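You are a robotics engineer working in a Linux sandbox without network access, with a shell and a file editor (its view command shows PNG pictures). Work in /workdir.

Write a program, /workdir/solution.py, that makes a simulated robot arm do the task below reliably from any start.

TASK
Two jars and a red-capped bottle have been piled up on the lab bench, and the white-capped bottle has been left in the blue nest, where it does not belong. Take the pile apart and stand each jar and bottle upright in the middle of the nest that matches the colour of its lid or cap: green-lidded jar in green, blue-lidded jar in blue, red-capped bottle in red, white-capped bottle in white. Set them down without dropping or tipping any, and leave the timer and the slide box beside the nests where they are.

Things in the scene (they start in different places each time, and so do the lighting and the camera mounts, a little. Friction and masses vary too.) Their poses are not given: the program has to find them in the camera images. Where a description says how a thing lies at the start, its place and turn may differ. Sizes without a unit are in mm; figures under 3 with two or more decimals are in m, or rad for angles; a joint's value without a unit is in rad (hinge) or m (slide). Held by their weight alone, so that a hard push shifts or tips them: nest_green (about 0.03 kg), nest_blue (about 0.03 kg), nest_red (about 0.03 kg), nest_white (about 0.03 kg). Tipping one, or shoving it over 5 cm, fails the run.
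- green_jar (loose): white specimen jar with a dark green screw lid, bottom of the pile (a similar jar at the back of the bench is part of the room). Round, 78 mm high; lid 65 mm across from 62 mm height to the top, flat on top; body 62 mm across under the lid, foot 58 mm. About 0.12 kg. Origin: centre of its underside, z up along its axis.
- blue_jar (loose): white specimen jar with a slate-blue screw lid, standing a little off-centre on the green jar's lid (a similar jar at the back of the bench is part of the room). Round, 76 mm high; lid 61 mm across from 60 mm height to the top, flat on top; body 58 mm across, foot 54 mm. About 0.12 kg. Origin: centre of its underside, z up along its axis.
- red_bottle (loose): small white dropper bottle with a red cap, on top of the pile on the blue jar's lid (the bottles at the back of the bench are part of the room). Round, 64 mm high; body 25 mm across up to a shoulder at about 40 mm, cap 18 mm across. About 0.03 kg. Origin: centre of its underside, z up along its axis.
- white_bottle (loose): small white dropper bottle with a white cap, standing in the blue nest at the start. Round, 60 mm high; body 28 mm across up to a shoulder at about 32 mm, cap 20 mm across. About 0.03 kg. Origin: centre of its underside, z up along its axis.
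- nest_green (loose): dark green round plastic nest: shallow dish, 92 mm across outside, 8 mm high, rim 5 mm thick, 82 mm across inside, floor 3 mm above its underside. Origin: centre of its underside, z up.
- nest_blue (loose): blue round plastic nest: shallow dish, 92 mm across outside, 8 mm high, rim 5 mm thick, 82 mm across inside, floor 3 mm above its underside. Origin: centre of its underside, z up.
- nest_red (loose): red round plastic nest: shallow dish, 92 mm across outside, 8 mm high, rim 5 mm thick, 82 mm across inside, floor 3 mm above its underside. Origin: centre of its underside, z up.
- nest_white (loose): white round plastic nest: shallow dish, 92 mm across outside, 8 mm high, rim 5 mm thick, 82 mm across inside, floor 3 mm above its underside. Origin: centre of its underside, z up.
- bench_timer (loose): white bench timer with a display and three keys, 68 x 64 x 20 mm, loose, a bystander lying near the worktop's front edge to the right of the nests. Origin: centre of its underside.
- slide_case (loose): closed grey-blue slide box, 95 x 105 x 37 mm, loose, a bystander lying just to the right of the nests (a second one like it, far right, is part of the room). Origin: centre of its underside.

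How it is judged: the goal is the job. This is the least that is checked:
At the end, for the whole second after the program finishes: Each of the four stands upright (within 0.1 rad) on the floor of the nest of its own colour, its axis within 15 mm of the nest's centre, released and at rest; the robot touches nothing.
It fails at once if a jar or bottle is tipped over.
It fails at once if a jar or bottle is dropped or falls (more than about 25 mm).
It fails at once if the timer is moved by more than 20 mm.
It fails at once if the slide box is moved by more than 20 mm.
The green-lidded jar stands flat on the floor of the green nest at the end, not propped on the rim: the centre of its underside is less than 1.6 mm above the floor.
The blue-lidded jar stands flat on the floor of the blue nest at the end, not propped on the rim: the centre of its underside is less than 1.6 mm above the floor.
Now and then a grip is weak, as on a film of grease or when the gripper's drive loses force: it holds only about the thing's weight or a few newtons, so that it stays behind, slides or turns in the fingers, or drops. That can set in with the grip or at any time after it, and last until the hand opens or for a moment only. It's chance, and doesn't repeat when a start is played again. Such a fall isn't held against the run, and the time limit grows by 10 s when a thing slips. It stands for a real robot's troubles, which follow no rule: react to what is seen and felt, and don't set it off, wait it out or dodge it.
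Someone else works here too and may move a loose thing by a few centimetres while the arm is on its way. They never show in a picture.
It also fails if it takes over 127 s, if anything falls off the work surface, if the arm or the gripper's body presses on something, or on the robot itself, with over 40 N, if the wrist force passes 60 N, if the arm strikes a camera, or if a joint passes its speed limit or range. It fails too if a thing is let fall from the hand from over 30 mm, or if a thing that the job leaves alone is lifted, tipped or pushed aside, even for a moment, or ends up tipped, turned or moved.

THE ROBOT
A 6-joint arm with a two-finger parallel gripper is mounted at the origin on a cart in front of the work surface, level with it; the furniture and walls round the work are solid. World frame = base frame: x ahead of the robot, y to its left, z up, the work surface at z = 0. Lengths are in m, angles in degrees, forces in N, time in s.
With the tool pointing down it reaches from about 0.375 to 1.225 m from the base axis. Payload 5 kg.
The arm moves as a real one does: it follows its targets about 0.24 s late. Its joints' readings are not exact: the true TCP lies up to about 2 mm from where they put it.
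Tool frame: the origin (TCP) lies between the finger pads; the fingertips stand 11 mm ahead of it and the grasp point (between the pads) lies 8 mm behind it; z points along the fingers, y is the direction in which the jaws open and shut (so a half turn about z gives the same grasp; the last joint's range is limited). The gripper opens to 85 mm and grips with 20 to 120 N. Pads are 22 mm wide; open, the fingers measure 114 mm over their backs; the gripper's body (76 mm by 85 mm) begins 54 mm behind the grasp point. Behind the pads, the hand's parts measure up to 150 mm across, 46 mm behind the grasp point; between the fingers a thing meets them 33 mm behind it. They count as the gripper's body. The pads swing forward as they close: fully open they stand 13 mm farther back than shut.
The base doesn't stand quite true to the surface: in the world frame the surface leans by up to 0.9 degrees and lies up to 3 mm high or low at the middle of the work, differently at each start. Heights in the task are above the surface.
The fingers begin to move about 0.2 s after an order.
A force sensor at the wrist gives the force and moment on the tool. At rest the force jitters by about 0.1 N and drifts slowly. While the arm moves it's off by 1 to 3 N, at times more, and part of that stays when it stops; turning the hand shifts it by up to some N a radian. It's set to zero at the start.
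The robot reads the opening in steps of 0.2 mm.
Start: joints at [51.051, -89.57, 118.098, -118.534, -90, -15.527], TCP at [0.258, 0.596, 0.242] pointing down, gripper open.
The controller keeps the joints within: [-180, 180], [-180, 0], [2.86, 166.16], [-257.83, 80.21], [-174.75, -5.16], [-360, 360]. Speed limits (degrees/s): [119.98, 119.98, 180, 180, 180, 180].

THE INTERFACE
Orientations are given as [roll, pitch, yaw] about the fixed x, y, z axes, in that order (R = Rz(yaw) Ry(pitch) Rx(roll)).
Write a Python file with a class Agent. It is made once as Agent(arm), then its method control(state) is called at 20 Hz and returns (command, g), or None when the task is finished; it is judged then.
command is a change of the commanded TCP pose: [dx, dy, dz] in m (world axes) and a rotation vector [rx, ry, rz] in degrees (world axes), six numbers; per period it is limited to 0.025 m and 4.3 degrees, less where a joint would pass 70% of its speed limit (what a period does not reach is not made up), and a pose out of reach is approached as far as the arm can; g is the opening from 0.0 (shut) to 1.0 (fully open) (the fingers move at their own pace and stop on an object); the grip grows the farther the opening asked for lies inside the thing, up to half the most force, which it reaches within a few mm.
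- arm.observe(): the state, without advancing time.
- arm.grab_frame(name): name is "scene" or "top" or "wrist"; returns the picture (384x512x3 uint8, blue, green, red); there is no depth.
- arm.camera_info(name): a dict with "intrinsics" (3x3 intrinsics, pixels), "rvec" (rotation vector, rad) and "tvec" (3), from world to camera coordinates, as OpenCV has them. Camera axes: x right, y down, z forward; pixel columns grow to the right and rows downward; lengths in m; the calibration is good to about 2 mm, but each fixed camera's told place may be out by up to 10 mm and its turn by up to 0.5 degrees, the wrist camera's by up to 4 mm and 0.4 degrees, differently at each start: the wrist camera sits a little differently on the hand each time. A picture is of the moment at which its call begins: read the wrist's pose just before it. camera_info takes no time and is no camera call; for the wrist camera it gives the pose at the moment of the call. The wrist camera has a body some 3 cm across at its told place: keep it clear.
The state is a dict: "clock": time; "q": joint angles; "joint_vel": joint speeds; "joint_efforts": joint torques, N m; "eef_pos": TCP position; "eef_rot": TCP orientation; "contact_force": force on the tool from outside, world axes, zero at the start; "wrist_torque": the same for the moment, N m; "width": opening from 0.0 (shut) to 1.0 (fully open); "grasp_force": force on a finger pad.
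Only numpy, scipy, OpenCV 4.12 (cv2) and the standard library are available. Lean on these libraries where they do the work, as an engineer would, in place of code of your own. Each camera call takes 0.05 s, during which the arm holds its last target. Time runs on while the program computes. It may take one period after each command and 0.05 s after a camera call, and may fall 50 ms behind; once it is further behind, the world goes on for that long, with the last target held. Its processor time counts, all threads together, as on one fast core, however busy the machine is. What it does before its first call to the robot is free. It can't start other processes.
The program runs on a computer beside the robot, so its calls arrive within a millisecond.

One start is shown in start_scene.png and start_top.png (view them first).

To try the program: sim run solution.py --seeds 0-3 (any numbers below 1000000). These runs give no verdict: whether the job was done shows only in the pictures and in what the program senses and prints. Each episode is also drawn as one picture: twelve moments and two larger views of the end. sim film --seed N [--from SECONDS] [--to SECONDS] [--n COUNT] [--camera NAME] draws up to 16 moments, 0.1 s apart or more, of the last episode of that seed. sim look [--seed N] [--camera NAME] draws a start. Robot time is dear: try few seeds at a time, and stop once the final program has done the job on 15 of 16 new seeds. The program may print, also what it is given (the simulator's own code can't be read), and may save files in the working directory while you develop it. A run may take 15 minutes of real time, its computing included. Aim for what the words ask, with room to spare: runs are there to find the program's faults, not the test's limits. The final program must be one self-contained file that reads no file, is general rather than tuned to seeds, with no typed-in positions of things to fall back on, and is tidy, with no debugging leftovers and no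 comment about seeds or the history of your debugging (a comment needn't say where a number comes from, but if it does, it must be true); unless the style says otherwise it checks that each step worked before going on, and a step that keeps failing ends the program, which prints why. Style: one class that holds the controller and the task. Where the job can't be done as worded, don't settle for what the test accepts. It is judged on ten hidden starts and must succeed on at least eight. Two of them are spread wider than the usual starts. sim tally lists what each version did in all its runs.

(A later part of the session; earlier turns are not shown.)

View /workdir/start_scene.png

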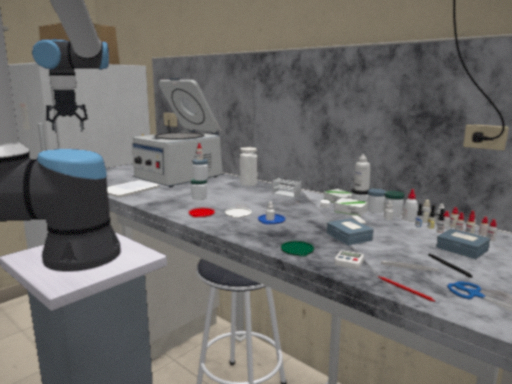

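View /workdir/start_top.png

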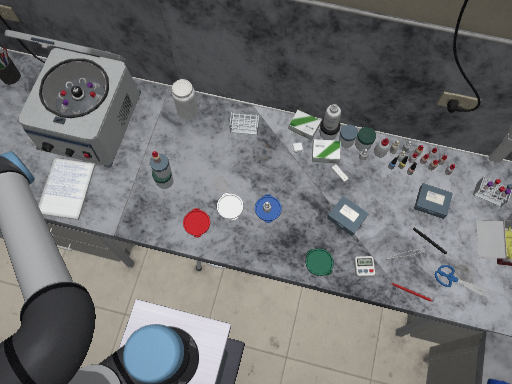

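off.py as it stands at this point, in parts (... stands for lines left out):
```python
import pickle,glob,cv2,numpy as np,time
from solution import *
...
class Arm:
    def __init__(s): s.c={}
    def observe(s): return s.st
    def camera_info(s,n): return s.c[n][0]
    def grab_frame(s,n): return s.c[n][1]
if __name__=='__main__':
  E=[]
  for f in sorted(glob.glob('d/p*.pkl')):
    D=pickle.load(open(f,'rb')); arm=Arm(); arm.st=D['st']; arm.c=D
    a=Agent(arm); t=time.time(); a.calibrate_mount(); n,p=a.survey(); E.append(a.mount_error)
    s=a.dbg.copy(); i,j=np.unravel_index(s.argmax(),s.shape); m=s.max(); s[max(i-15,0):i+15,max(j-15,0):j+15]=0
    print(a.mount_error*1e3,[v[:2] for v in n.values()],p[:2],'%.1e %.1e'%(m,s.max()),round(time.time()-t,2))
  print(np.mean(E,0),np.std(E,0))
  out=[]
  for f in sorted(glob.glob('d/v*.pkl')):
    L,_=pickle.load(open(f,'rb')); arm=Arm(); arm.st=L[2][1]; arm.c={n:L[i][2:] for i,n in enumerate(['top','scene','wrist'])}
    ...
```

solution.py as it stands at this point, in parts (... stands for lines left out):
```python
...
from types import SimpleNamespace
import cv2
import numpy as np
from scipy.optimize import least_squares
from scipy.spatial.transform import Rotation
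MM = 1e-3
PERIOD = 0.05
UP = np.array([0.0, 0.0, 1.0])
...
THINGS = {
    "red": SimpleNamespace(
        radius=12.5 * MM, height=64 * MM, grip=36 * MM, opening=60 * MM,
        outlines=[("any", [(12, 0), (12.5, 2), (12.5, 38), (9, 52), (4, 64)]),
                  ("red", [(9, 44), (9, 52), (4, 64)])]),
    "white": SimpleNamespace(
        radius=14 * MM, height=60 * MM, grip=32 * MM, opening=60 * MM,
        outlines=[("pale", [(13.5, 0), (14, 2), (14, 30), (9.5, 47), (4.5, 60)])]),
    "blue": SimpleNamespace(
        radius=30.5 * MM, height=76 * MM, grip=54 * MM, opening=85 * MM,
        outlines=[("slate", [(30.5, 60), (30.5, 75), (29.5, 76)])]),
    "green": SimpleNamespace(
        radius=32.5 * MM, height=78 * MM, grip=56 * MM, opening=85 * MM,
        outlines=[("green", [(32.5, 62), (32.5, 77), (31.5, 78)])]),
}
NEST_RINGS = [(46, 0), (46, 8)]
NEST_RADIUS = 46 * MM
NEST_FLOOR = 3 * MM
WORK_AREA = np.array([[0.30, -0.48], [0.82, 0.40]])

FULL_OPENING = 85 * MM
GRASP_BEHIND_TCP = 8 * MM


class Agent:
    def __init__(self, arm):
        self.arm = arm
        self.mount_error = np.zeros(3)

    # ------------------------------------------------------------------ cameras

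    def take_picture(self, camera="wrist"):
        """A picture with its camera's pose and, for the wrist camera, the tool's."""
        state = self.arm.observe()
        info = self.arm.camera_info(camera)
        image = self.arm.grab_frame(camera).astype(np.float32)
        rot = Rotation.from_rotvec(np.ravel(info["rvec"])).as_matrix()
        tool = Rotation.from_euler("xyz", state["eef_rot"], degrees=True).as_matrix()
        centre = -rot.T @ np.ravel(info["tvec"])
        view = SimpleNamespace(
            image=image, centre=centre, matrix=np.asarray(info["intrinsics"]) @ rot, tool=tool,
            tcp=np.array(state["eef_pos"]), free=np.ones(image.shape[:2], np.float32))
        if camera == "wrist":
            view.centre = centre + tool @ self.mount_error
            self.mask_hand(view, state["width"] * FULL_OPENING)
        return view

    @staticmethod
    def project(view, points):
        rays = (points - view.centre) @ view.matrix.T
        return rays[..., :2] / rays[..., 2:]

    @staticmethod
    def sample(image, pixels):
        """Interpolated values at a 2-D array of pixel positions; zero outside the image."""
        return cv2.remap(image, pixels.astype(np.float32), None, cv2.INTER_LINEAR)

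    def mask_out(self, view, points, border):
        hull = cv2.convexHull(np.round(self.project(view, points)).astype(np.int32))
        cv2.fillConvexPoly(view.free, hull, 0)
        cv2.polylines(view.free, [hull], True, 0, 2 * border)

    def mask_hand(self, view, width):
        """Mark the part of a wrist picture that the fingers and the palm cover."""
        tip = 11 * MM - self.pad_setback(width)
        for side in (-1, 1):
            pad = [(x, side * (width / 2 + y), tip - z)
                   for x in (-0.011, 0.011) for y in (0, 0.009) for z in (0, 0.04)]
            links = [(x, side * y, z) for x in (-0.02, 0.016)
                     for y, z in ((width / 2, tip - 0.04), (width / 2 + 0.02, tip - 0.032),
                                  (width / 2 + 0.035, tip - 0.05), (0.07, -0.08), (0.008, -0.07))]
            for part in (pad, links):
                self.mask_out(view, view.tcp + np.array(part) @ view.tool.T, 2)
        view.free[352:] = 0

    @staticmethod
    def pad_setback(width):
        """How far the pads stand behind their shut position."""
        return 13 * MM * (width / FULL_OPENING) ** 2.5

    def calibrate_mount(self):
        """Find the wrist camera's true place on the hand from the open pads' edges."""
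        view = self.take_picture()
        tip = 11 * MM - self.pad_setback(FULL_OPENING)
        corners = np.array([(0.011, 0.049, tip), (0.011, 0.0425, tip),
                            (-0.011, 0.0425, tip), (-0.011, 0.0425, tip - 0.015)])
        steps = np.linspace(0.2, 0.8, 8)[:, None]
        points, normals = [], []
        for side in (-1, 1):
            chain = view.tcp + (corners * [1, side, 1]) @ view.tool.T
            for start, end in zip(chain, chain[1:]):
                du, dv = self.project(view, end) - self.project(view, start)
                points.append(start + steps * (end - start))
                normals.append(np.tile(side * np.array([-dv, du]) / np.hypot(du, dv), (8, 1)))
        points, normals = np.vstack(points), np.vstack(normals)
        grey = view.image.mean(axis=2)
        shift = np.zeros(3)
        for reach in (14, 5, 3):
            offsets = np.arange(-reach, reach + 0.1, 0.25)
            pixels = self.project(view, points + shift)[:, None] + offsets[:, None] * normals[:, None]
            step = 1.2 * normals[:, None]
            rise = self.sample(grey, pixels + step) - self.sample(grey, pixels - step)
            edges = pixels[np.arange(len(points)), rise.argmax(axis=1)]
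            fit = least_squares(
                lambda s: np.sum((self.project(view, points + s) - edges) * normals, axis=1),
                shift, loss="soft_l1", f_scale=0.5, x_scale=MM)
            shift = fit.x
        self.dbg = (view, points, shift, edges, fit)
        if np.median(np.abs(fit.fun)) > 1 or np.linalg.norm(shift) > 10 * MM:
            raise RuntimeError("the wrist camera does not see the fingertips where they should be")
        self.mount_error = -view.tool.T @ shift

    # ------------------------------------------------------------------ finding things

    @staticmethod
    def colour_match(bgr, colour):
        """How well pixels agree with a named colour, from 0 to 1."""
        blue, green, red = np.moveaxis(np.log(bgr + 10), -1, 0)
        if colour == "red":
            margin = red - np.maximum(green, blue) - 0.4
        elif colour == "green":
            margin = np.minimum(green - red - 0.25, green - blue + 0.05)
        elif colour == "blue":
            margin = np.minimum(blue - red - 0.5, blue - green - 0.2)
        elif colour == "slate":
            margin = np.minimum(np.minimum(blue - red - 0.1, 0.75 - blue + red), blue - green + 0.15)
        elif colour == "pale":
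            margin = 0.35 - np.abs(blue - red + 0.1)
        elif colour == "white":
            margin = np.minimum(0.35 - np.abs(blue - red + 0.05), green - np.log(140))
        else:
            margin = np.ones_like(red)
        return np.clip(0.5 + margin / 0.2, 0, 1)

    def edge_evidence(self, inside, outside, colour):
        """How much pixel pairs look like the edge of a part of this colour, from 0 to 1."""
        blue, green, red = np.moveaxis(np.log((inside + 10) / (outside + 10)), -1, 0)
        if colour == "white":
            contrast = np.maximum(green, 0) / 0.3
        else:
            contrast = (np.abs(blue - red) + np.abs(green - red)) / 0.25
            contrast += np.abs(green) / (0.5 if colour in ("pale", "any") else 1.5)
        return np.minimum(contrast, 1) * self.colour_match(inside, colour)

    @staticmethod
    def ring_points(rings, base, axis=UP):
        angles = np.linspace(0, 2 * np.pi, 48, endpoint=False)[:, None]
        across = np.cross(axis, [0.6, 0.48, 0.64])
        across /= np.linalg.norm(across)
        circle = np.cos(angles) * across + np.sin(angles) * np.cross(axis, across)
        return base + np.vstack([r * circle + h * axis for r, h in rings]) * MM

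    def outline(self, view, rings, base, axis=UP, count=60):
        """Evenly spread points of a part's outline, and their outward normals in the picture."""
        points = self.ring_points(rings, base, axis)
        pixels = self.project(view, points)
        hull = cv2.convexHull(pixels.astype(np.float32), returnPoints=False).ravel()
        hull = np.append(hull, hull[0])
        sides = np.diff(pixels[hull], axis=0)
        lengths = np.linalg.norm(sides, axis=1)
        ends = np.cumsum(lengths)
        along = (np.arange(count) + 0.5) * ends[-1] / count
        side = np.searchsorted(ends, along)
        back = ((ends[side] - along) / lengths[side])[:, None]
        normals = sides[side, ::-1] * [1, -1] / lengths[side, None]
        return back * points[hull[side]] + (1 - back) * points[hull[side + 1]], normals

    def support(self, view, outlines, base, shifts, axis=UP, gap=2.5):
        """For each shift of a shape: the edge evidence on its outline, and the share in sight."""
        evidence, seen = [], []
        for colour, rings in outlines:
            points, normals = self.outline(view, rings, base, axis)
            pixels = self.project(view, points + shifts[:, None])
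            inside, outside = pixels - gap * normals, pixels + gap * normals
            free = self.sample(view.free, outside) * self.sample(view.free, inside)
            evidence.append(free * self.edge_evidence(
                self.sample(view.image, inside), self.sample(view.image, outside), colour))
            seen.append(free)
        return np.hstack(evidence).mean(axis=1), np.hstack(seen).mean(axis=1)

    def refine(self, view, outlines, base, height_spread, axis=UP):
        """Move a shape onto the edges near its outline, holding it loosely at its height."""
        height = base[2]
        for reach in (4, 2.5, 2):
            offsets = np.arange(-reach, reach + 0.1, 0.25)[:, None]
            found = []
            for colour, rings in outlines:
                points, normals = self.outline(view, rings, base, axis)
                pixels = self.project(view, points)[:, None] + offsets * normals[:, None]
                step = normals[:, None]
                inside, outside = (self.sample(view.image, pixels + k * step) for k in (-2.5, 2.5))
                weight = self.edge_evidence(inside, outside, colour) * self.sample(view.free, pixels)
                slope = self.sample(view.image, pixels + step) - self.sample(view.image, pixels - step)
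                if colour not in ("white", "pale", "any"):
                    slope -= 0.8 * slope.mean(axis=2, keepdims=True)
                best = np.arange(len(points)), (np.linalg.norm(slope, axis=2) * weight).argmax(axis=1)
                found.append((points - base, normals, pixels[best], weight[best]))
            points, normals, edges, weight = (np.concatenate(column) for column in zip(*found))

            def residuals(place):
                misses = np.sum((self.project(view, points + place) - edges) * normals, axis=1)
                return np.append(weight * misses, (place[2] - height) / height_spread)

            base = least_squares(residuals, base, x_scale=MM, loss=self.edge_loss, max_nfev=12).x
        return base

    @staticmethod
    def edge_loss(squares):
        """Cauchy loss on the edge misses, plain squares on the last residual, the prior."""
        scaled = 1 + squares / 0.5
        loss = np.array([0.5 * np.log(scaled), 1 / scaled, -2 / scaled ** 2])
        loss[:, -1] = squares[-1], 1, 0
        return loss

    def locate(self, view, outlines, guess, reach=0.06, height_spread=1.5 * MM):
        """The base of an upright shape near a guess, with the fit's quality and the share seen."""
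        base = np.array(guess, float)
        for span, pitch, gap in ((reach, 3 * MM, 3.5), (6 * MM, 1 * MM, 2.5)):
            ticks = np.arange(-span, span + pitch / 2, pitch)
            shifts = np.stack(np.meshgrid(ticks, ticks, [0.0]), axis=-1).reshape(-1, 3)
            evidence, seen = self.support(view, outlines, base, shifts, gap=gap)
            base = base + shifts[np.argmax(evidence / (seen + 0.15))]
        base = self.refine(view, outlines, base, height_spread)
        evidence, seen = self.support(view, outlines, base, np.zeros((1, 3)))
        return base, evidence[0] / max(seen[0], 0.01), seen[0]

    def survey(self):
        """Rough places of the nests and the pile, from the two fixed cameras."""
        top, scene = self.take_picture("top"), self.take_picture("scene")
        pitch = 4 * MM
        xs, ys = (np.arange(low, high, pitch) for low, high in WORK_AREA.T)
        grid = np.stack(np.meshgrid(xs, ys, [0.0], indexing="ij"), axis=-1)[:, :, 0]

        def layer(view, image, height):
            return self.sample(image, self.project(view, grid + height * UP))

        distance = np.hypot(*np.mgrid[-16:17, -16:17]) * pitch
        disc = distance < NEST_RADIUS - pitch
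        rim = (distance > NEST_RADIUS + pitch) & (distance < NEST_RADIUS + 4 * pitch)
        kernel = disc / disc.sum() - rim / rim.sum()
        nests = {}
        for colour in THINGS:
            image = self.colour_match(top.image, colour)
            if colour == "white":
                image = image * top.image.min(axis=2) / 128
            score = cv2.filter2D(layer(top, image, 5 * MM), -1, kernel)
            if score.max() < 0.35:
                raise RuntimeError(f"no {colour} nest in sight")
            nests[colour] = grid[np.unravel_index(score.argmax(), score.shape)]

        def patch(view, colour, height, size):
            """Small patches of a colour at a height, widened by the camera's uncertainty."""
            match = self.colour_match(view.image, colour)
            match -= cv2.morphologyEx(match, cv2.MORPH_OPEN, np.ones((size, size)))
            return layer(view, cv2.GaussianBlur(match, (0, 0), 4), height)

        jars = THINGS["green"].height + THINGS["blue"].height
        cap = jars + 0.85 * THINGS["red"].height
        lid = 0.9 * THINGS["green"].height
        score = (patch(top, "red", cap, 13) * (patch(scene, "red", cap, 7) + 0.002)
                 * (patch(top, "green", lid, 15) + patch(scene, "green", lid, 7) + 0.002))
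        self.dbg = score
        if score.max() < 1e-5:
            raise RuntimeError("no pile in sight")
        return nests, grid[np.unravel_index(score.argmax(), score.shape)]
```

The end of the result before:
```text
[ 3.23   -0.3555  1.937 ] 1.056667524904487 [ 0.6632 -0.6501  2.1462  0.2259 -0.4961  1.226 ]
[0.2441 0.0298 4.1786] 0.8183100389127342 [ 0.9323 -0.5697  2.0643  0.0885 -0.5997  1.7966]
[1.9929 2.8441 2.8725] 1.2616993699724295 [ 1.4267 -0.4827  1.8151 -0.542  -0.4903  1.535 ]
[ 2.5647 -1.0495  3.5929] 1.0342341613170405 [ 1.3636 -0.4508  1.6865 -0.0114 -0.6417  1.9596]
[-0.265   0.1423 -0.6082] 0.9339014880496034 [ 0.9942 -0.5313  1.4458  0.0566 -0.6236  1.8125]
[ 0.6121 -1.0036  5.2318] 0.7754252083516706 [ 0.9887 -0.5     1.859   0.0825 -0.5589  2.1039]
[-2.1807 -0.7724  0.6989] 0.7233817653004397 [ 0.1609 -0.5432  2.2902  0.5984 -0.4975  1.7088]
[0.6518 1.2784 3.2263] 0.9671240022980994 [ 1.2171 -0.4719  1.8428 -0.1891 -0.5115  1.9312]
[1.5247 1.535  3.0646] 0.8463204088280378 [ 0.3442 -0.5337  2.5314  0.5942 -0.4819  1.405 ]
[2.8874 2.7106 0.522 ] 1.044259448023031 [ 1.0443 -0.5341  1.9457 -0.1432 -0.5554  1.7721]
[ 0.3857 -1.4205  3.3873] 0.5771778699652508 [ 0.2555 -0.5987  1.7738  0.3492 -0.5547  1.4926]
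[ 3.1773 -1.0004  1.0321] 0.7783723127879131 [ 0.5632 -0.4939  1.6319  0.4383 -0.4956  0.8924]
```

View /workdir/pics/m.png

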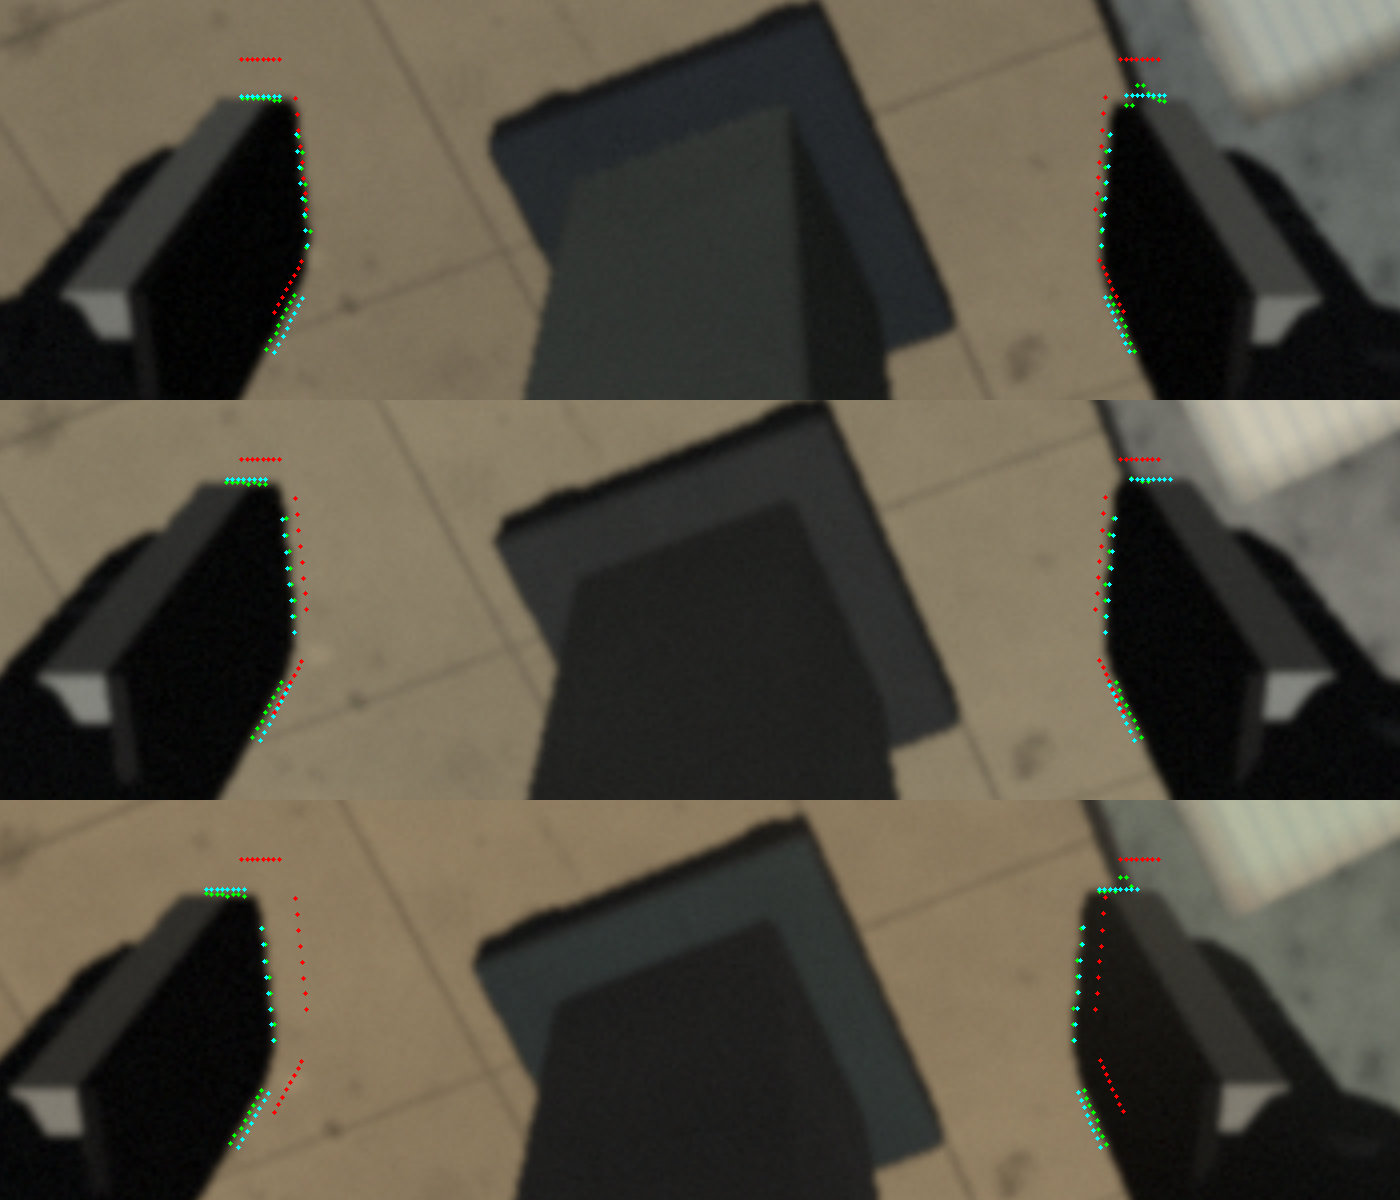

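```bash
cd /workdir; python3 - <<'E'
s=open('solution.py').read()
s=s.replace('''        tip = 11 * MM - self.pad_setback(FULL_OPENING)
        corners = np.array([(0.011, 0.049, tip), (0.011, 0.0425, tip),
                            (-0.011, 0.0425, tip), (-0.011, 0.0425, tip - 0.015)])
''','''        corners = np.array([(10, 50, -4), (10, 42.6, -4), (-10, 42.6, -4), (-10.5, 42.8, -19)]) * MM
''').replace("        self.dbg = (view, points, shift, edges, fit)\n","        self.dbg = fit.fun\n")
open('solution.py','w').write(s)
E
sed -i 's/a.calibrate_mount(); n,p=a.survey(); E/a.calibrate_mount(); print(a.dbg.reshape(6,8).mean(1)); n,p=a.survey(); E/' off.py; python3 off.py
```

View /workdir/pics/m.png

```text
[ 0.0486 -0.2556  0.2025 -0.1389  0.1211 -0.1313]
[ 3.0077 -0.3187 -1.05  ] [array([ 0.616, -0.136]), array([ 0.488, -0.076]), array([ 0.52 , -0.236]), array([0.652, 0.06 ])] [0.576 0.292] 9.2e-03 3.4e-05 0.06
[ 0.5515 -0.058   0.1272 -0.3547 -0.1192  0.1624]
[-0.1083  0.0779  1.1857] [array([ 0.6  , -0.368]), array([0.464, 0.004]), array([ 0.444, -0.272]), array([ 0.708, -0.136])] [0.388 0.192] 1.5e-02 2.8e-05 0.05
[ 0.6604 -0.0874  0.137  -0.5272 -0.1435  0.1759]
[1.7466 2.8937 0.0979] [array([0.692, 0.048]), array([ 0.612, -0.284]), array([ 0.488, -0.228]), array([ 0.4  , -0.096])] [0.588 0.144] 6.0e-03 5.5e-05 0.06
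[ 0.8638 -0.0337  0.096  -0.3863 -0.2725  0.3501]
[ 2.1897 -1.0089  0.7114] [array([ 0.572, -0.308]), array([ 0.42, -0.2 ]), array([ 0.576, -0.144]), array([0.712, 0.004])] [0.64  0.068] 4.9e-03 1.4e-05 0.06
[ 0.4948  0.0084  0.021  -0.3802 -0.2062  0.2374]
[-0.5908  0.1718 -3.618 ] [array([ 0.604, -0.244]), array([ 0.604, -0.116]), array([ 0.54 , -0.352]), array([ 0.408, -0.064])] [0.584 0.044] 4.3e-03 2.5e-05 0.05
[ 0.6616 -0.0499  0.1129 -0.3384 -0.17    0.2147]
[ 0.1872 -0.9895  2.3553] [array([ 0.636, -0.308]), array([ 0.544, -0.18 ]), array([ 0.644, -0.084]), array([ 0.444, -0.284])] [0.556 0.096] 5.9e-03 4.8e-06 0.05
[-0.135  -0.3163  0.3635  0.365   0.0088  0.0373]
[-2.6831 -0.6838 -2.1917] [array([ 0.444, -0.088]), array([ 0.436, -0.264]), array([0.588, 0.008]), array([ 0.576, -0.304])] [0.668 0.108] 1.4e-02 1.9e-05 0.06
[ 0.5568 -0.0416  0.0761 -0.5057 -0.2013  0.2599]
[0.2747 1.2954 0.4488] [array([ 0.488, -0.02 ]), array([ 0.644, -0.296]), array([ 0.604, -0.088]), array([ 0.516, -0.352])] [0.492 0.164] 8.9e-03 4.7e-05 0.06
[-0.1115 -0.3321  0.3859  0.2947  0.128  -0.0971]
[1.1171 1.6249 0.2544] [array([ 0.524, -0.264]), array([ 0.424, -0.072]), array([ 0.564, -0.14 ]), array([ 0.396, -0.368])] [0.472 0.152] 8.9e-03 4.8e-06 0.06
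[ 0.4124 -0.1278  0.2251 -0.2126 -0.2278  0.2856]
[ 2.5564  2.7153 -2.3317] [array([ 0.52 , -0.036]), array([ 0.592, -0.3  ]), array([ 0.448, -0.176]), array([ 0.624, -0.144])] [0.564 0.292] 1.2e-03 1.6e-05 0.06
[-0.0514 -0.1007  0.089   0.0111  0.1149 -0.11  ]
[ 0.0499 -1.3759  0.2975] [array([ 0.524, -0.364]), array([ 0.472, -0.236]), array([ 0.72 , -0.036]), array([ 0.512, -0.012])] [0.516 0.28 ] 7.0e-03 3.1e-05 0.06
[-0.2026 -0.2221  0.2385  1.11    0.194  -0.2141]
[ 3.0345 -0.9092 -1.978 ] [array([ 0.5  , -0.024]), array([ 0.528, -0.392]), array([ 0.412, -0.116]), array([ 0.544, -0.236])] [0.548 0.06 ] 1.0e-02 9.5e-04 0.06
[ 0.0009  0.0003 -0.0005] [0.0016 0.0014 0.0017]
[ 0.003  -0.0003 -0.0011]
bluejar [0.5728 0.2992 0.0727] 0.99 1.0 0.022
redb [0.5723 0.288  0.1536] 1.0 1.0 0.034
bluejar [0.5729 0.2965 0.0781] 0.93 1.0 0.018
redb [0.5723 0.2881 0.1539] 1.0 1.0 0.03
bluejar [0.5721 0.2954 0.0779] 0.77 1.0 0.019
redb [0.5713 0.2869 0.1537] 1.0 1.0 0.029
bluejar [0.5733 0.2948 0.0778] 0.82 1.0 0.017
redb [0.5726 0.2866 0.1553] 1.0 1.0 0.03
blue [ 0.5095 -0.237  -0.0054] 0.96 1.0 0.018
whiteb [ 0.5093 -0.2311 -0.0001] 1.0 1.0 0.02
blue [ 0.5089 -0.2383 -0.0053] 0.96 1.0 0.02
whiteb [ 0.5102 -0.2318  0.0026] 1.0 1.0 0.018
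white [ 0.4778 -0.0801 -0.0044] 0.93 1.0 0.021
red [ 0.6032 -0.1409 -0.0038] 0.99 1.0 0.018
green [ 0.6562  0.0458 -0.0025] 0.99 1.0 0.017
[0.0017 0.0029 0.0001]
bluejar [0.59   0.1442 0.073 ] 0.53 1.0 0.018
redb [0.5976 0.1428 0.1533] 1.0 1.0 0.035
bluejar [0.5898 0.1444 0.0728] 0.52 1.0 0.021
redb [0.5975 0.1426 0.1533] 1.0 1.0 0.034
bluejar [0.588  0.1434 0.072 ] 0.59 1.0 0.019
redb [0.5969 0.1438 0.1493] 1.0 1.0 0.03
bluejar [0.5892 0.1393 0.0741] 0.43 1.0 0.024
redb [0.5974 0.1457 0.1548] 1.0 1.0 0.032
blue [ 0.4962 -0.2406 -0.0024] 0.92 1.0 0.02
whiteb [ 0.5028 -0.2367  0.0046] 1.0 1.0 0.017
blue [ 0.4952 -0.2408 -0.0018] 0.92 1.0 0.018
whiteb [ 0.5022 -0.2361  0.001 ] 1.0 1.0 0.018
white [ 0.6207 -0.3023 -0.0034] 0.89 1.0 0.017
red [ 0.7004  0.0359 -0.0053] 0.97 1.0 0.018
green [ 0.4077 -0.1109 -0.003 ] 0.97 1.0 0.02
```

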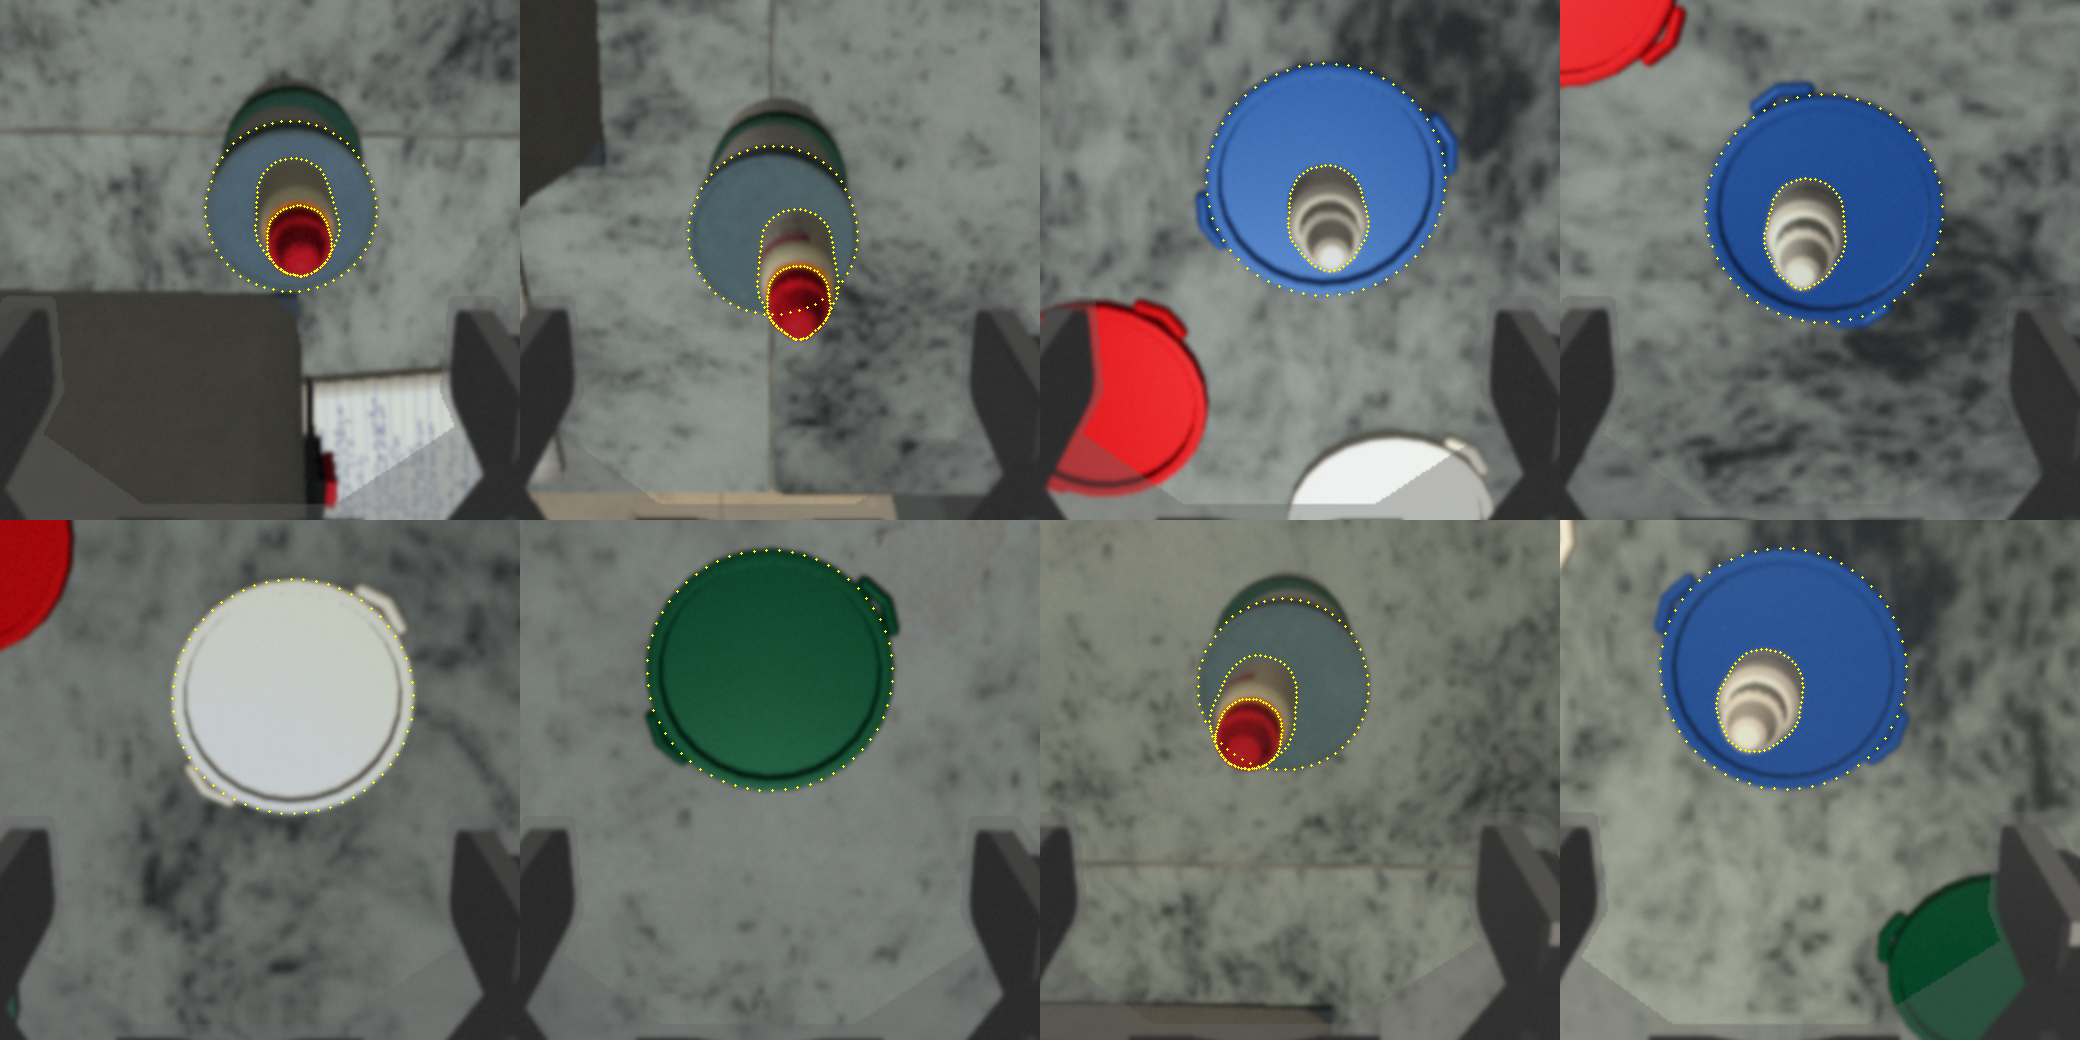

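```bash
cd /workdir; python3 - <<'E'
s=open('solution.py').read()
s=s.replace("        self.dbg = fit.fun\n","").replace("        self.dbg = score\n","")
s=s.replace('''GRASP_BEHIND_TCP = 8 * MM
''','''GRASP_BEHIND_TCP = 8 * MM
# The hand as discs about the grasp point: tool x, tool y, radius, height of the underside.
HAND = np.array([(0, 0, 14, -19), (0, 44, 14, -19), (0, -44, 14, -19), (0, 56, 20, 15),
                 (0, -56, 20, 15), (0, 0, 50, 33), (72, 4, 22, 100)]) * MM
USUAL_YAW = -90.0

SPEED = 0.35
CARRY_SPEED = 0.22
NEAR_SPEED = 0.12
TOUCH_SPEED = 0.012
TURN_SPEED = 90.0
CARRY_HEIGHT = 50 * MM
HOVER_HEIGHT = 42 * MM
TOUCH_FORCE = 3.0
BUMP_FORCE = 15.0
GOOD_FIT = 0.45
CENTRED = 6 * MM
ATTEMPTS = 5
''')
s=s.replace('''        self.mount_error = np.zeros(3)

''','''        self.mount_error = np.zeros(3)
        self.state = None
        self.target = None          # commanded grasp point
        self.turn = None            # commanded tool orientation
        self.opening = FULL_OPENING
        self.nests = {}             # centre of each nest's underside
        self.places = {}            # centre of each thing's underside
        self.surface_points = []
        self.held = None
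        self.held_width = 0.0
        self.task = self.run()

    def control(self, state):
        self.state = state
        try:
            return next(self.task), self.opening / FULL_OPENING
        except StopIteration:
            return None
        except RuntimeError as reason:
            print(f"Stopped: {reason}")
            return None

    def say(self, text):
        print(f"{self.state['clock']:6.1f} s  {text}")

    # ------------------------------------------------------------------ the task

    def run(self):
        self.target = self.grasp_point()
        self.turn = Rotation.from_euler("xyz", self.state["eef_rot"], degrees=True)
        self.calibrate_mount()
        self.nests, pile = self.survey()
        for name in ("green", "blue", "red"):
            self.places[name] = pile
            pile = pile + THINGS[name].height * UP
        self.places["white"] = self.nests["blue"] + NEST_FLOOR * UP

        for name in THINGS:
            yield from self.put_in_nest(name)
        yield from self.move(self.target + 0.05 * UP)
        yield from self.settle()

    def put_in_nest(self, name):
        for _ in range(ATTEMPTS):
            try:
                view = yield from self.inspect(name)
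                if self.is_home(view, name):
                    return
                yield from self.pick(name)
                yield from self.place(name)
            except InterruptedError as reason:
                self.say(f"{name}: {reason}")
                yield from self.wait(1)
                self.take_picture()
                raise RuntimeError("dev")
        raise RuntimeError(f"the {name} one is not in its nest after {ATTEMPTS} attempts")

    def inspect(self, name):
        """Hover over a thing with the hand open and measure where it stands."""
        thing = THINGS[name]
        self.opening = thing.opening
        for _ in range(3):
            base = self.places[name]
            turn = self.free_turn(base + thing.grip * UP, name)
            yield from self.travel(base + (thing.height + HOVER_HEIGHT) * UP, turn)
            yield from self.settle(2 * MM)
            view = self.take_picture()
            if not self.measure_thing(view, name):
                raise InterruptedError("not found where it should stand")
            if np.linalg.norm((self.places[name] - base)[:2]) < 30 * MM:
                return view
        raise InterruptedError("does not stay in one place")

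    def is_home(self, view, name):
        if np.linalg.norm((self.places[name] - self.nests[name])[:2]) > NEST_RADIUS + 30 * MM:
            return False
        self.mask_thing(view, name, self.places[name])
        if not self.measure_nest(view, name):
            return False
        miss = np.linalg.norm((self.places[name] - self.nests[name])[:2])
        self.say(f"{name}: stands {miss / MM:.1f} mm from the middle of its nest")
        return miss < CENTRED

    def pick(self, name):
        thing = THINGS[name]
        yield from self.move(self.places[name] + (thing.height + 24 * MM) * UP, speed=NEAR_SPEED)
        yield from self.move(self.places[name] + thing.grip * UP, speed=NEAR_SPEED, guard=True)
        yield from self.settle()
        if not self.measure_thing(self.take_picture(), name, reach=9 * MM):
            raise InterruptedError("not between the fingers")
        goal = self.places[name] + thing.grip * UP
        if np.linalg.norm(goal - self.target) > 1.5 * MM:
            yield from self.move(goal, guard=True)
            yield from self.settle()
        yield from self.close_on(2 * thing.radius)
        self.held, self.held_width = name, self.width()
        self.check_grip(self.take_picture())
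        yield from self.move(self.target + 12 * MM * UP, speed=NEAR_SPEED)
        yield from self.settle(3 * MM)
        self.check_grip(self.take_picture())

    def place(self, name):
        thing = THINGS[name]
        turn = self.free_turn(self.nests[name] + thing.grip * UP, name)
        yield from self.travel(self.nests[name] + (CARRY_HEIGHT + thing.grip) * UP, turn)
        for height in (17 * MM, 10 * MM):
            yield from self.settle(2 * MM)
            view = self.take_picture()
            base = self.check_grip(view)
            self.mask_thing(view, name, base)
            if not self.measure_nest(view, name):
                raise InterruptedError("its nest is not in sight")
            offset = (base - self.grasp_point()) * [1, 1, 0] - thing.grip * UP
            yield from self.move(self.nests[name] + height * UP - offset, speed=NEAR_SPEED)
        yield from self.touch_down(20 * MM)
        self.places[name] = self.nests[name] + NEST_FLOOR * UP
        self.say(f"touch {(self.grasp_point() + offset - self.places[name]) / MM}")
        yield from self.release(thing.opening)

    def check_grip(self, view):
        thing = THINGS[self.held]
        guess = view.tcp - GRASP_BEHIND_TCP * view.tool[:, 2] - thing.grip * UP
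        base, quality, seen = self.locate(view, thing.outlines, guess, reach=6 * MM, height_spread=1 * MM)
        self.say(f"  inhand {np.round(view.tool.T @ (base - guess) / MM, 1)} q {quality:.2f} {seen:.2f} w {self.width() / MM:.1f} F {self.state['grasp_force']:.0f}")
        return base

    def measure_thing(self, view, name, reach=0.06):
        """Update a standing thing's place from a wrist picture; False if it is not seen."""
        guess = self.places[name]
        if name == "red" and guess[2] > 0.1:
            lid, quality, _ = self.locate(view, THINGS["blue"].outlines, self.places["blue"], reach, 3 * MM)
            self.say(f"  lid {np.round(lid / MM, 1)} q {quality:.2f}")
            if quality > GOOD_FIT:
                self.places["blue"] = lid
                self.places["green"] = lid - THINGS["green"].height * UP
                guess = np.append(guess[:2], lid[2] + THINGS["blue"].height)
        if name == "white" and np.linalg.norm(guess - self.nests["blue"]) < NEST_RADIUS:
            if self.measure_nest(view, "blue"):
                guess = np.append(guess[:2], self.nests["blue"][2] + NEST_FLOOR)
        spread = 3 * MM if THINGS[name].radius > 0.02 else 0.3 * MM
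        base, quality, seen = self.locate(view, THINGS[name].outlines, guess, reach, spread)
        self.say(f"  thing {name} {np.round(base / MM, 1)} q {quality:.2f} {seen:.2f}")
        if quality < GOOD_FIT or seen < 0.4:
            return False
        self.places[name] = base
        return True

    def measure_nest(self, view, name):
        """Update a nest's place from a wrist picture; False if it is not seen."""
        base, quality, seen = self.locate(view, [(name, NEST_RINGS)], self.nests[name], 0.06, 2 * MM)
        self.say(f"  nest {name} {np.round(base / MM, 1)} q {quality:.2f} {seen:.2f}")
        if quality < GOOD_FIT or seen < 0.2:
            return False
        self.nests[name] = base
        return True

    # ------------------------------------------------------------------ moving

    def grasp_point(self):
        tool = Rotation.from_euler("xyz", self.state["eef_rot"], degrees=True)
        return self.state["eef_pos"] - tool.apply(GRASP_BEHIND_TCP * UP)

    def width(self):
        return self.state["width"] * FULL_OPENING

    @staticmethod
    def pointing_down(yaw):
        return Rotation.from_euler("xyz", [180, 0, yaw], degrees=True)

    def step(self, point, turn):
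        """One period's command towards a pose of the grasp point; watches a held thing."""
        tcp_ahead = GRASP_BEHIND_TCP * UP
        shift = point + turn.apply(tcp_ahead) - self.target - self.turn.apply(tcp_ahead)
        twist = (turn * self.turn.inv()).as_rotvec(degrees=True)
        self.target, self.turn = point, turn
        yield np.concatenate([shift, twist])
        if self.held and self.width() < self.held_width - 3 * MM:
            raise InterruptedError("slipped out of the fingers")

    def wait(self, seconds):
        for _ in range(round(seconds / PERIOD)):
            yield from self.step(self.target, self.turn)

    def settle(self, tolerance=0.5 * MM):
        """Wait until the arm has caught up with its target."""
        for _ in range(24):
            if np.linalg.norm(self.grasp_point() - self.target) < tolerance:
                return
            yield from self.wait(PERIOD)
        self.say(f"  unsettled {(self.grasp_point() - self.target) / MM}")

    def follow(self, path, turn, speed, guard=False):
        """Run along a polyline with a smooth start and stop, turning on the way."""
        start, force = self.turn, self.state["contact_force"]
        twist = (turn * start.inv()).as_rotvec(degrees=True)
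        along = np.append(0, np.cumsum(np.linalg.norm(np.diff(path, axis=0), axis=1) + 1e-9))
        seconds = max(1.5 * along[-1] / speed, 1.5 * np.linalg.norm(twist) / TURN_SPEED,
                      np.sqrt(6 * along[-1] / (4 * speed)))
        for t in np.linspace(0, 1, int(seconds / PERIOD) + 2)[1:]:
            share = t * t * (3 - 2 * t)
            point = np.array([np.interp(share * along[-1], along, axis) for axis in path.T])
            yield from self.step(point, Rotation.from_rotvec(share * twist, degrees=True) * start)
            if guard and np.linalg.norm(self.state["contact_force"] - force) > BUMP_FORCE:
                raise InterruptedError("the hand met something")

    def move(self, point, turn=None, speed=SPEED, guard=False):
        turn = self.turn if turn is None else turn
        yield from self.follow(np.array([self.target, point]), turn, speed, guard)

    def hand_gaps(self, points, turn, name):
        """Sideways gaps between the hand's discs and the things other than the named one.

        Also returns the height of the grasp point at which each disc is level with each top.
        """
        discs = HAND
        if self.held:
            discs = np.vstack([HAND, (0, 0, THINGS[self.held].radius, -THINGS[self.held].grip)])
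        things = np.array([(*base[:2], THINGS[other].radius, base[2] + THINGS[other].height)
                           for other, base in self.places.items() if other != name])
        centres = points[:, None, :2] + turn.apply(discs[:, :3] * [1, 1, 0])[:, :2]
        gaps = np.linalg.norm(centres[:, :, None] - things[:, :2], axis=-1)
        return gaps - discs[:, 2:3] - things[:, 2], things[:, 3] - discs[:, 3:]

    def free_turn(self, point, name):
        """The hand's turn nearest the usual one that leaves it room at a grasp point."""
        def merit(yaw):
            gaps, levels = self.hand_gaps(point[None], self.pointing_down(yaw), name)
            room = np.min(gaps[0][levels > point[2] - 15 * MM], initial=35 * MM)
            return room - abs(yaw - USUAL_YAW) * 0.05 * MM

        return self.pointing_down(max(USUAL_YAW + np.arange(-90, 91, 15), key=merit))

    def travel(self, goal, turn):
        """Go to a grasp point, rising only as far as the things on the way require."""
        speed = CARRY_SPEED if self.held else SPEED
        path = np.linspace(self.target, goal, 30)
        distance = np.linalg.norm((goal - self.target)[:2])
        if distance < 10 * MM and (turn * self.turn.inv()).magnitude() < 0.01:
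            yield from self.move(goal, turn, speed)
            return
        lowest = CARRY_HEIGHT + (THINGS[self.held].grip if self.held else 30 * MM)
        needed = np.full(len(path), lowest) if self.held else np.maximum(path[:, 2], lowest)
        for orientation in (self.turn, turn):
            gaps, levels = self.hand_gaps(path, orientation, self.held)
            blocked = np.where(gaps < 35 * MM, levels + 15 * MM, 0)
            needed = np.maximum(needed, blocked.max(axis=(1, 2)))
        along = np.linspace(0, distance, len(path))
        path[:, 2] = np.max(needed - 1.5 * np.abs(along[:, None] - along), axis=1)
        if path[0, 2] > self.target[2] + 2 * MM:
            yield from self.move(path[0], speed=speed)
        path[:, 2] = np.maximum(path[:, 2], self.target[2] - 1.5 * along)
        path[0] = self.target
        yield from self.follow(path, turn, speed)
        if abs(goal[2] - self.target[2]) > 1e-4:
            yield from self.move(goal, speed=speed, guard=True)

    def touch_down(self, reach):
        """Lower the hand slowly until the wrist feels the held thing land."""
        forces = []
        for _ in range(int(reach / (TOUCH_SPEED * PERIOD))):
            forces.append(self.state["contact_force"][2])
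            if forces[-1] - np.median(forces[-12:]) > TOUCH_FORCE:
                yield from self.step(np.append(self.target[:2], self.grasp_point()[2] + 0.3 * MM), self.turn)
                return
            yield from self.step(self.target - TOUCH_SPEED * PERIOD * UP, self.turn)
        raise InterruptedError("no touch")

    def close_on(self, diameter):
        """Shut the fingers, slowly over the last stretch, and check what they hold."""
        self.opening = min(self.opening, diameter + 8 * MM)
        yield from self.wait(0.2)
        while self.opening > diameter - 14 * MM:
            self.opening -= 1.5 * MM
            yield from self.wait(PERIOD)
        yield from self.wait(0.3)
        if abs(self.width() - diameter) > 4 * MM:
            raise InterruptedError(f"the fingers closed to {self.width() / MM:.0f} mm")

    def release(self, opening):
        """Open the fingers, slowly at first."""
        self.held = None
        width = self.width()
        for gap in np.arange(-3, 7, 1.5) * MM:
            self.opening = width + gap
            yield from self.wait(PERIOD)
        self.opening = opening
        yield from self.wait(0.4)

''',1)
s=s.replace('''    def mask_hand(''','''    def mask_thing(self, view, name, base, axis=UP):
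        thing = THINGS[name]
        rings = [(thing.radius / MM, 0)] + thing.outlines[0][1]
        self.mask_out(view, self.ring_points(rings, base, axis), 2)

    def mask_hand(''')
open('solution.py','w').write(s)
E
cat > mk.sh <<'E'
#!/bin/bash
# solution + recorder -> dev.py
cat solution.py recorder.txt > dev.py
E
chmod +x mk.sh
cat > recorder.txt <<'E'


import pickle as _pk, time as _t
class _Arm:
    def __init__(s, arm): s.a=arm; s.L=[]
    def observe(s): s.st=s.a.observe(); return s.st
    def camera_info(s,n): s.c=s.a.camera_info(n); return s.c
    def grab_frame(s,n):
        im=s.a.grab_frame(n); s.L.append((n,s.st,s.c,im,s.ag.held)); return im
_Base=Agent
class Agent(_Base):
    def __init__(s,arm):
        super().__init__(_Arm(arm)); s.arm.ag=s; s.log=[]
    def control(s,st):
        try: r=super().control(st)
        except Exception:
            import traceback; print(traceback.format_exc()); r=None
        s.log.append((st,s.target,s.opening,s.held))
        if not hasattr(s,'fn'):
            s.fn='/workdir/d/r%d.pkl'%(int(s.arm.L[1][3].sum())%100000); print(s.fn); s.f=open(s.fn,'wb'); s.k=0
        _pk.dump((s.arm.L[s.k:],s.log[-1]),s.f); s.f.flush(); s.k=len(s.arm.L)
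        return r
E
cat > rec.py <<'E'
import pickle,cv2,numpy as np,sys
np.set_printoptions(precision=4,suppress=True,linewidth=170)
def load(n):
    L=[];log=[]
    with open(n if '/' in str(n) else f'/workdir/d/r{n}.pkl','rb') as f:
        while True:
            try: a,b=pickle.load(f)
            except Exception: break
            L+=a;log.append(b)
    return L,log
if __name__=='__main__':
    L,log=load(sys.argv[2]); t0,t1=(float(sys.argv[3]),float(sys.argv[4])) if len(sys.argv)>3 else (0,999)
    if sys.argv[1]=='log':
        for st,p,o,h in log:
            if t0<=st['clock']<=t1: print('%.2f'%st['clock'],(p*1e3).round(1),(st['eef_pos']*1e3+[0,0,8]).round(1),st['contact_force'].round(1),'o %.1f w %.1f F %.1f'%(o*1e3,st['width']*85,st['grasp_force']),h)
    else:
        T=[]
        for n,st,c,im,h in L:
            if n=='wrist' and t0<=st['clock']<=t1:
                im=im[:,64:448].copy(); cv2.putText(im,'%.1f'%st['clock'],(5,20),0,.7,(0,255,255),2); T.append(im)
        if len(T)>30: T=[T[int(i)] for i in np.linspace(0,len(T)-1,30)]
        while len(T)%5: T.append(T[0]*0)
        cv2.imwrite('/workdir/pics/m.png',np.vstack([np.hstack(T[i:i+5]) for i in range(0,len(T),5)]))
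E
./mk.sh; sim run dev.py --seeds 1-2
```

```text
seed 1: ran (53.2 s)
  peaks (forces smoothed over 0.04 s; joint_speed as a share of its limit): {'wrist_N': 20.16, 'joint_speed': 0.31}
  printed:
    /workdir/d/r21712.pkl
       3.1 s    lid [589.9 144.5  72.7] q 0.52
       3.1 s    thing red [598.  144.6 148.7] q 1.00 1.00
       5.0 s    lid [589.3 144.2  74. ] q 0.46
       5.0 s    thing red [597.5 145.1 149.8] q 0.99 1.00
       6.3 s    inhand [-0.8 -0.5 -0.2] q 1.00 0.60 w 22.0 F 59
       7.0 s    inhand [-0.8 -0.5 -0.2] q 1.00 0.60 w 22.0 F 59
       9.2 s    inhand [-0.7 -0.5 -0.3] q 1.00 0.59 w 22.0 F 59
       9.2 s    nest red [700.2  35.7  -4.4] q 0.96 0.76
      10.3 s    inhand [-0.6 -0.5 -0.4] q 1.00 0.59 w 22.0 F 59
      10.3 s    nest red [700.1  36.2  -4.1] q 0.97 0.61
      11.6 s  touch [ 0.48418731 -0.09173986 -1.07782989]
      13.3 s    thing red [700.2  35.1  -1.1] q 1.00 1.00
      13.3 s    nest red [700.2  36.3  -5.3] q 0.96 1.00
      13.3 s  red: stands 1.2 mm from the middle of its nest
      15.2 s    nest blue [ 496.  -240.6   -2.1] q 0.93 1.00
      15.2 s    thing white [ 503.1 -235.8    1. ] q 1.00 1.00
      17.2 s    nest blue [ 495.5 -240.1   -1.1] q 0.85 0.78
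      17.2 s    thing white [ 502.6 -235.4    2.1] q 0.98 1.00
      18.5 s    inhand [-0.5 -0.4 -1.2] q 0.98 0.49 w 25.4 F 59
      19.1 s    inhand [-0.5 -0.4 -1.2] q 0.97 0.49 w 25.4 F 59
      21.0 s    inhand [-0.8 -0.4 -0.8] q 1.00 0.50 w 25.4 F 59
      21.0 s    nest white [ 620.4 -302.5   -2.8] q 0.88 0.78
      22.1 s    inhand [-0.8 -0.5 -0.8] q 0.98 0.50 w 25.4 F 59
      22.1 s    nest white [ 620.1 -301.6   -2.1] q 0.92 0.60
      23.4 s  touch [ 0.48843346 -0.39496835 -0.95728479]
      25.1 s    thing white [ 619.9 -302.1    0.9] q 0.86 1.00
      25.1 s    nest white [ 620.4 -301.7   -3.3] q 0.90 1.00
      25.1 s  white: stands 0.6 mm from the middle of its nest
      27.4 s    thing blue [589.6 144.1  74. ] q 0.67 1.00
      29.2 s    thing blue [589.2 143.8  75.6] q 0.59 0.60
      30.9 s    inhand [-5.7 -1.9 -0.2] q 0.61 0.27 w 58.4 F 63
      31.5 s    inhand [-5.9 -2.  -0.1] q 0.61 0.27 w 58.4 F 64
      34.6 s    inhand [ 0.2 -0.1 -0. ] q 0.64 0.27 w 58.4 F 64
      34.6 s    nest blue [ 495.9 -240.2   -1.6] q 0.94 0.62
      35.6 s    inhand [ 0.2 -0.1 -0.1] q 0.66 0.27 w 58.4 F 64
      35.6 s    nest blue [ 495.8 -240.    -1.3] q 0.94 0.58
      36.7 s  touch [ 0.32141461 -0.30410753  1.15476672]
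      38.4 s    thing blue [ 495.9 -240.1    1. ] q 0.79 1.00
      38.4 s    nest blue [ 496.  -240.1   -1.7] q 0.94 0.62
      38.4 s  blue: stands 0.1 mm from the middle of its nest
      40.5 s    thing green [591.7 145.1  -2.8] q 0.87 1.00
      42.3 s    thing green [591.3 144.9  -1.7] q 0.86 0.54
      43.6 s    inhand [-0.1 -0.3 -0.2] q 0.87 0.28 w 62.5 F 29
      44.2 s    inhand [ 0.1 -0.4  0.1] q 0.87 0.28 w 62.3 F 29
      47.2 s    inhand [ 0.1 -0.3  0.1] q 0.97 0.28 w 62.3 F 29
      47.2 s    nest green [ 407.5 -110.9   -1.8] q 0.96 0.65
      48.2 s    inhand [ 0.2 -0.3 -0.1] q 0.99 0.27 w 62.3 F 29
      48.2 s    nest green [ 407.3 -110.5   -1.4] q 0.98 0.58
      49.1 s  touch [ 0.05725416 -0.07182542  3.25541042]
      50.8 s    thing green [ 406.9 -109.9    2.3] q 1.00 1.00
      50.8 s    nest green [ 407.6 -110.5   -2.1] q 0.95 0.60
      50.8 s  green: stands 0.9 mm from the middle of its nest
seed 2: ran (55.3 s)
  peaks (forces smoothed over 0.04 s; joint_speed as a share of its limit): {'wrist_N': 26.19, 'joint_speed': 0.35}; upsets: ['nest_green was moved 19 mm at 8.5 s']
  printed:
    /workdir/d/r33014.pkl
       3.1 s    lid [573.  296.4  77.8] q 0.94
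       3.1 s    thing red [572.6 287.8 153.8] q 1.00 1.00
       5.0 s    lid [573.1 296.3  79.3] q 0.76
       5.0 s    thing red [572.6 287.9 155.1] q 1.00 1.00
       6.2 s    inhand [-0.6 -0.1 -0.3] q 1.00 0.56 w 22.1 F 59
       6.8 s    inhand [-0.6 -0.1 -0.2] q 1.00 0.56 w 22.1 F 59
      10.7 s    inhand [-0.8 -0.1  0.2] q 1.00 0.55 w 22.1 F 59
      10.7 s    nest red [ 603.2 -141.    -2.8] q 0.98 0.75
      11.7 s    inhand [-0.8 -0.1  0.2] q 1.00 0.55 w 22.1 F 59
      11.7 s    nest red [ 603.4 -140.8   -2. ] q 1.00 0.61
      13.1 s  touch [ 0.62359614 -0.34206978 -1.54774459]
      14.8 s    thing red [ 603.5 -142.6    0.9] q 1.00 1.00
      14.8 s    nest red [ 603.4 -140.9   -3.5] q 1.00 1.00
      14.8 s  red: stands 1.6 mm from the middle of its nest
      15.9 s    nest blue [ 509.4 -237.2   -4.5] q 0.97 0.98
      15.9 s    thing white [ 509.2 -230.6   -1.4] q 1.00 1.00
      17.9 s    nest blue [ 509.6 -237.    -3.7] q 0.88 0.79
      17.9 s    thing white [ 509.3 -230.5   -0.6] q 0.96 1.00
      19.2 s    inhand [-0.3 -0.1 -0.4] q 0.98 0.49 w 25.2 F 59
      19.8 s    inhand [-0.2 -0.2 -0.5] q 0.97 0.49 w 25.2 F 59
      21.9 s    inhand [-0.3 -0.3 -0.2] q 0.98 0.50 w 25.2 F 59
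      21.9 s    nest white [477.9 -80.   -3. ] q 0.98 0.71
      22.9 s    inhand [-0.3 -0.1 -0.3] q 0.99 0.49 w 25.2 F 59
      22.9 s    nest white [478.  -80.   -2.6] q 0.99 0.60
      24.1 s  touch [ 0.55658903 -0.32909781 -0.54816648]
      25.8 s    thing white [ 4.782e+02 -8.060e+01  4.000e-01] q 0.96 1.00
      25.8 s    nest white [478.1 -80.2  -3.8] q 0.93 1.00
      25.8 s  white: stands 0.5 mm from the middle of its nest
      27.9 s    thing blue [573.  296.1  79.5] q 0.91 1.00
      29.8 s    thing blue [572.9 295.9  80.7] q 0.86 0.58
      31.1 s    inhand [-0.1 -0.2 -0.1] q 0.79 0.27 w 57.9 F 63
      31.6 s    inhand [-0.1 -0.3 -0.1] q 0.81 0.27 w 57.9 F 64
      36.2 s    inhand [-0.1 -0.2 -0.1] q 0.81 0.27 w 57.9 F 64
      36.2 s    nest blue [ 509.7 -237.2   -4.2] q 0.97 0.63
      37.1 s    inhand [-0.1 -0.2 -0.1] q 0.78 0.27 w 57.9 F 64
      37.1 s    nest blue [ 509.7 -237.    -3.4] q 0.96 0.58
      38.4 s  touch [ 0.5722446  -0.53035888 -0.36832506]
      40.0 s    thing blue [ 509.6 -236.8   -1.2] q 0.93 1.00
      40.0 s    nest blue [ 509.6 -237.    -4.2] q 0.95 0.63
      40.0 s  blue: stands 0.3 mm from the middle of its nest
      42.8 s    thing green [570.  295.7   2. ] q 1.00 1.00
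      44.6 s    thing green [570.  295.4   3.4] q 1.00 0.56
      45.9 s    inhand [-0.  -0.3 -0. ] q 1.00 0.27 w 61.8 F 63
      46.5 s    inhand [ 0.  -0.4 -0.1] q 1.00 0.27 w 61.8 F 65
      49.1 s    inhand [ 0.  -0.2 -0.1] q 1.00 0.27 w 61.8 F 65
      49.1 s    nest green [656.1  45.5  -1.7] q 0.96 0.66
      50.1 s    inhand [ 0.1 -0.5 -0.1] q 1.00 0.27 w 61.8 F 65
      50.1 s    nest green [656.2  45.8  -0.7] q 0.99 0.58
      51.2 s  touch [ 0.60402532 -0.12040665  0.77717888]
      52.9 s    thing green [655.4  46.1   2.9] q 1.00 1.00
      52.9 s    nest green [656.3  46.2  -1.4] q 0.98 0.58
      52.9 s  green: stands 0.9 mm from the middle of its nest
seed 1 drawn, picture: /workdir/pics/film_16_1.png
seed 2 drawn, picture: /workdir/pics/film_16_2.png
2 run
```

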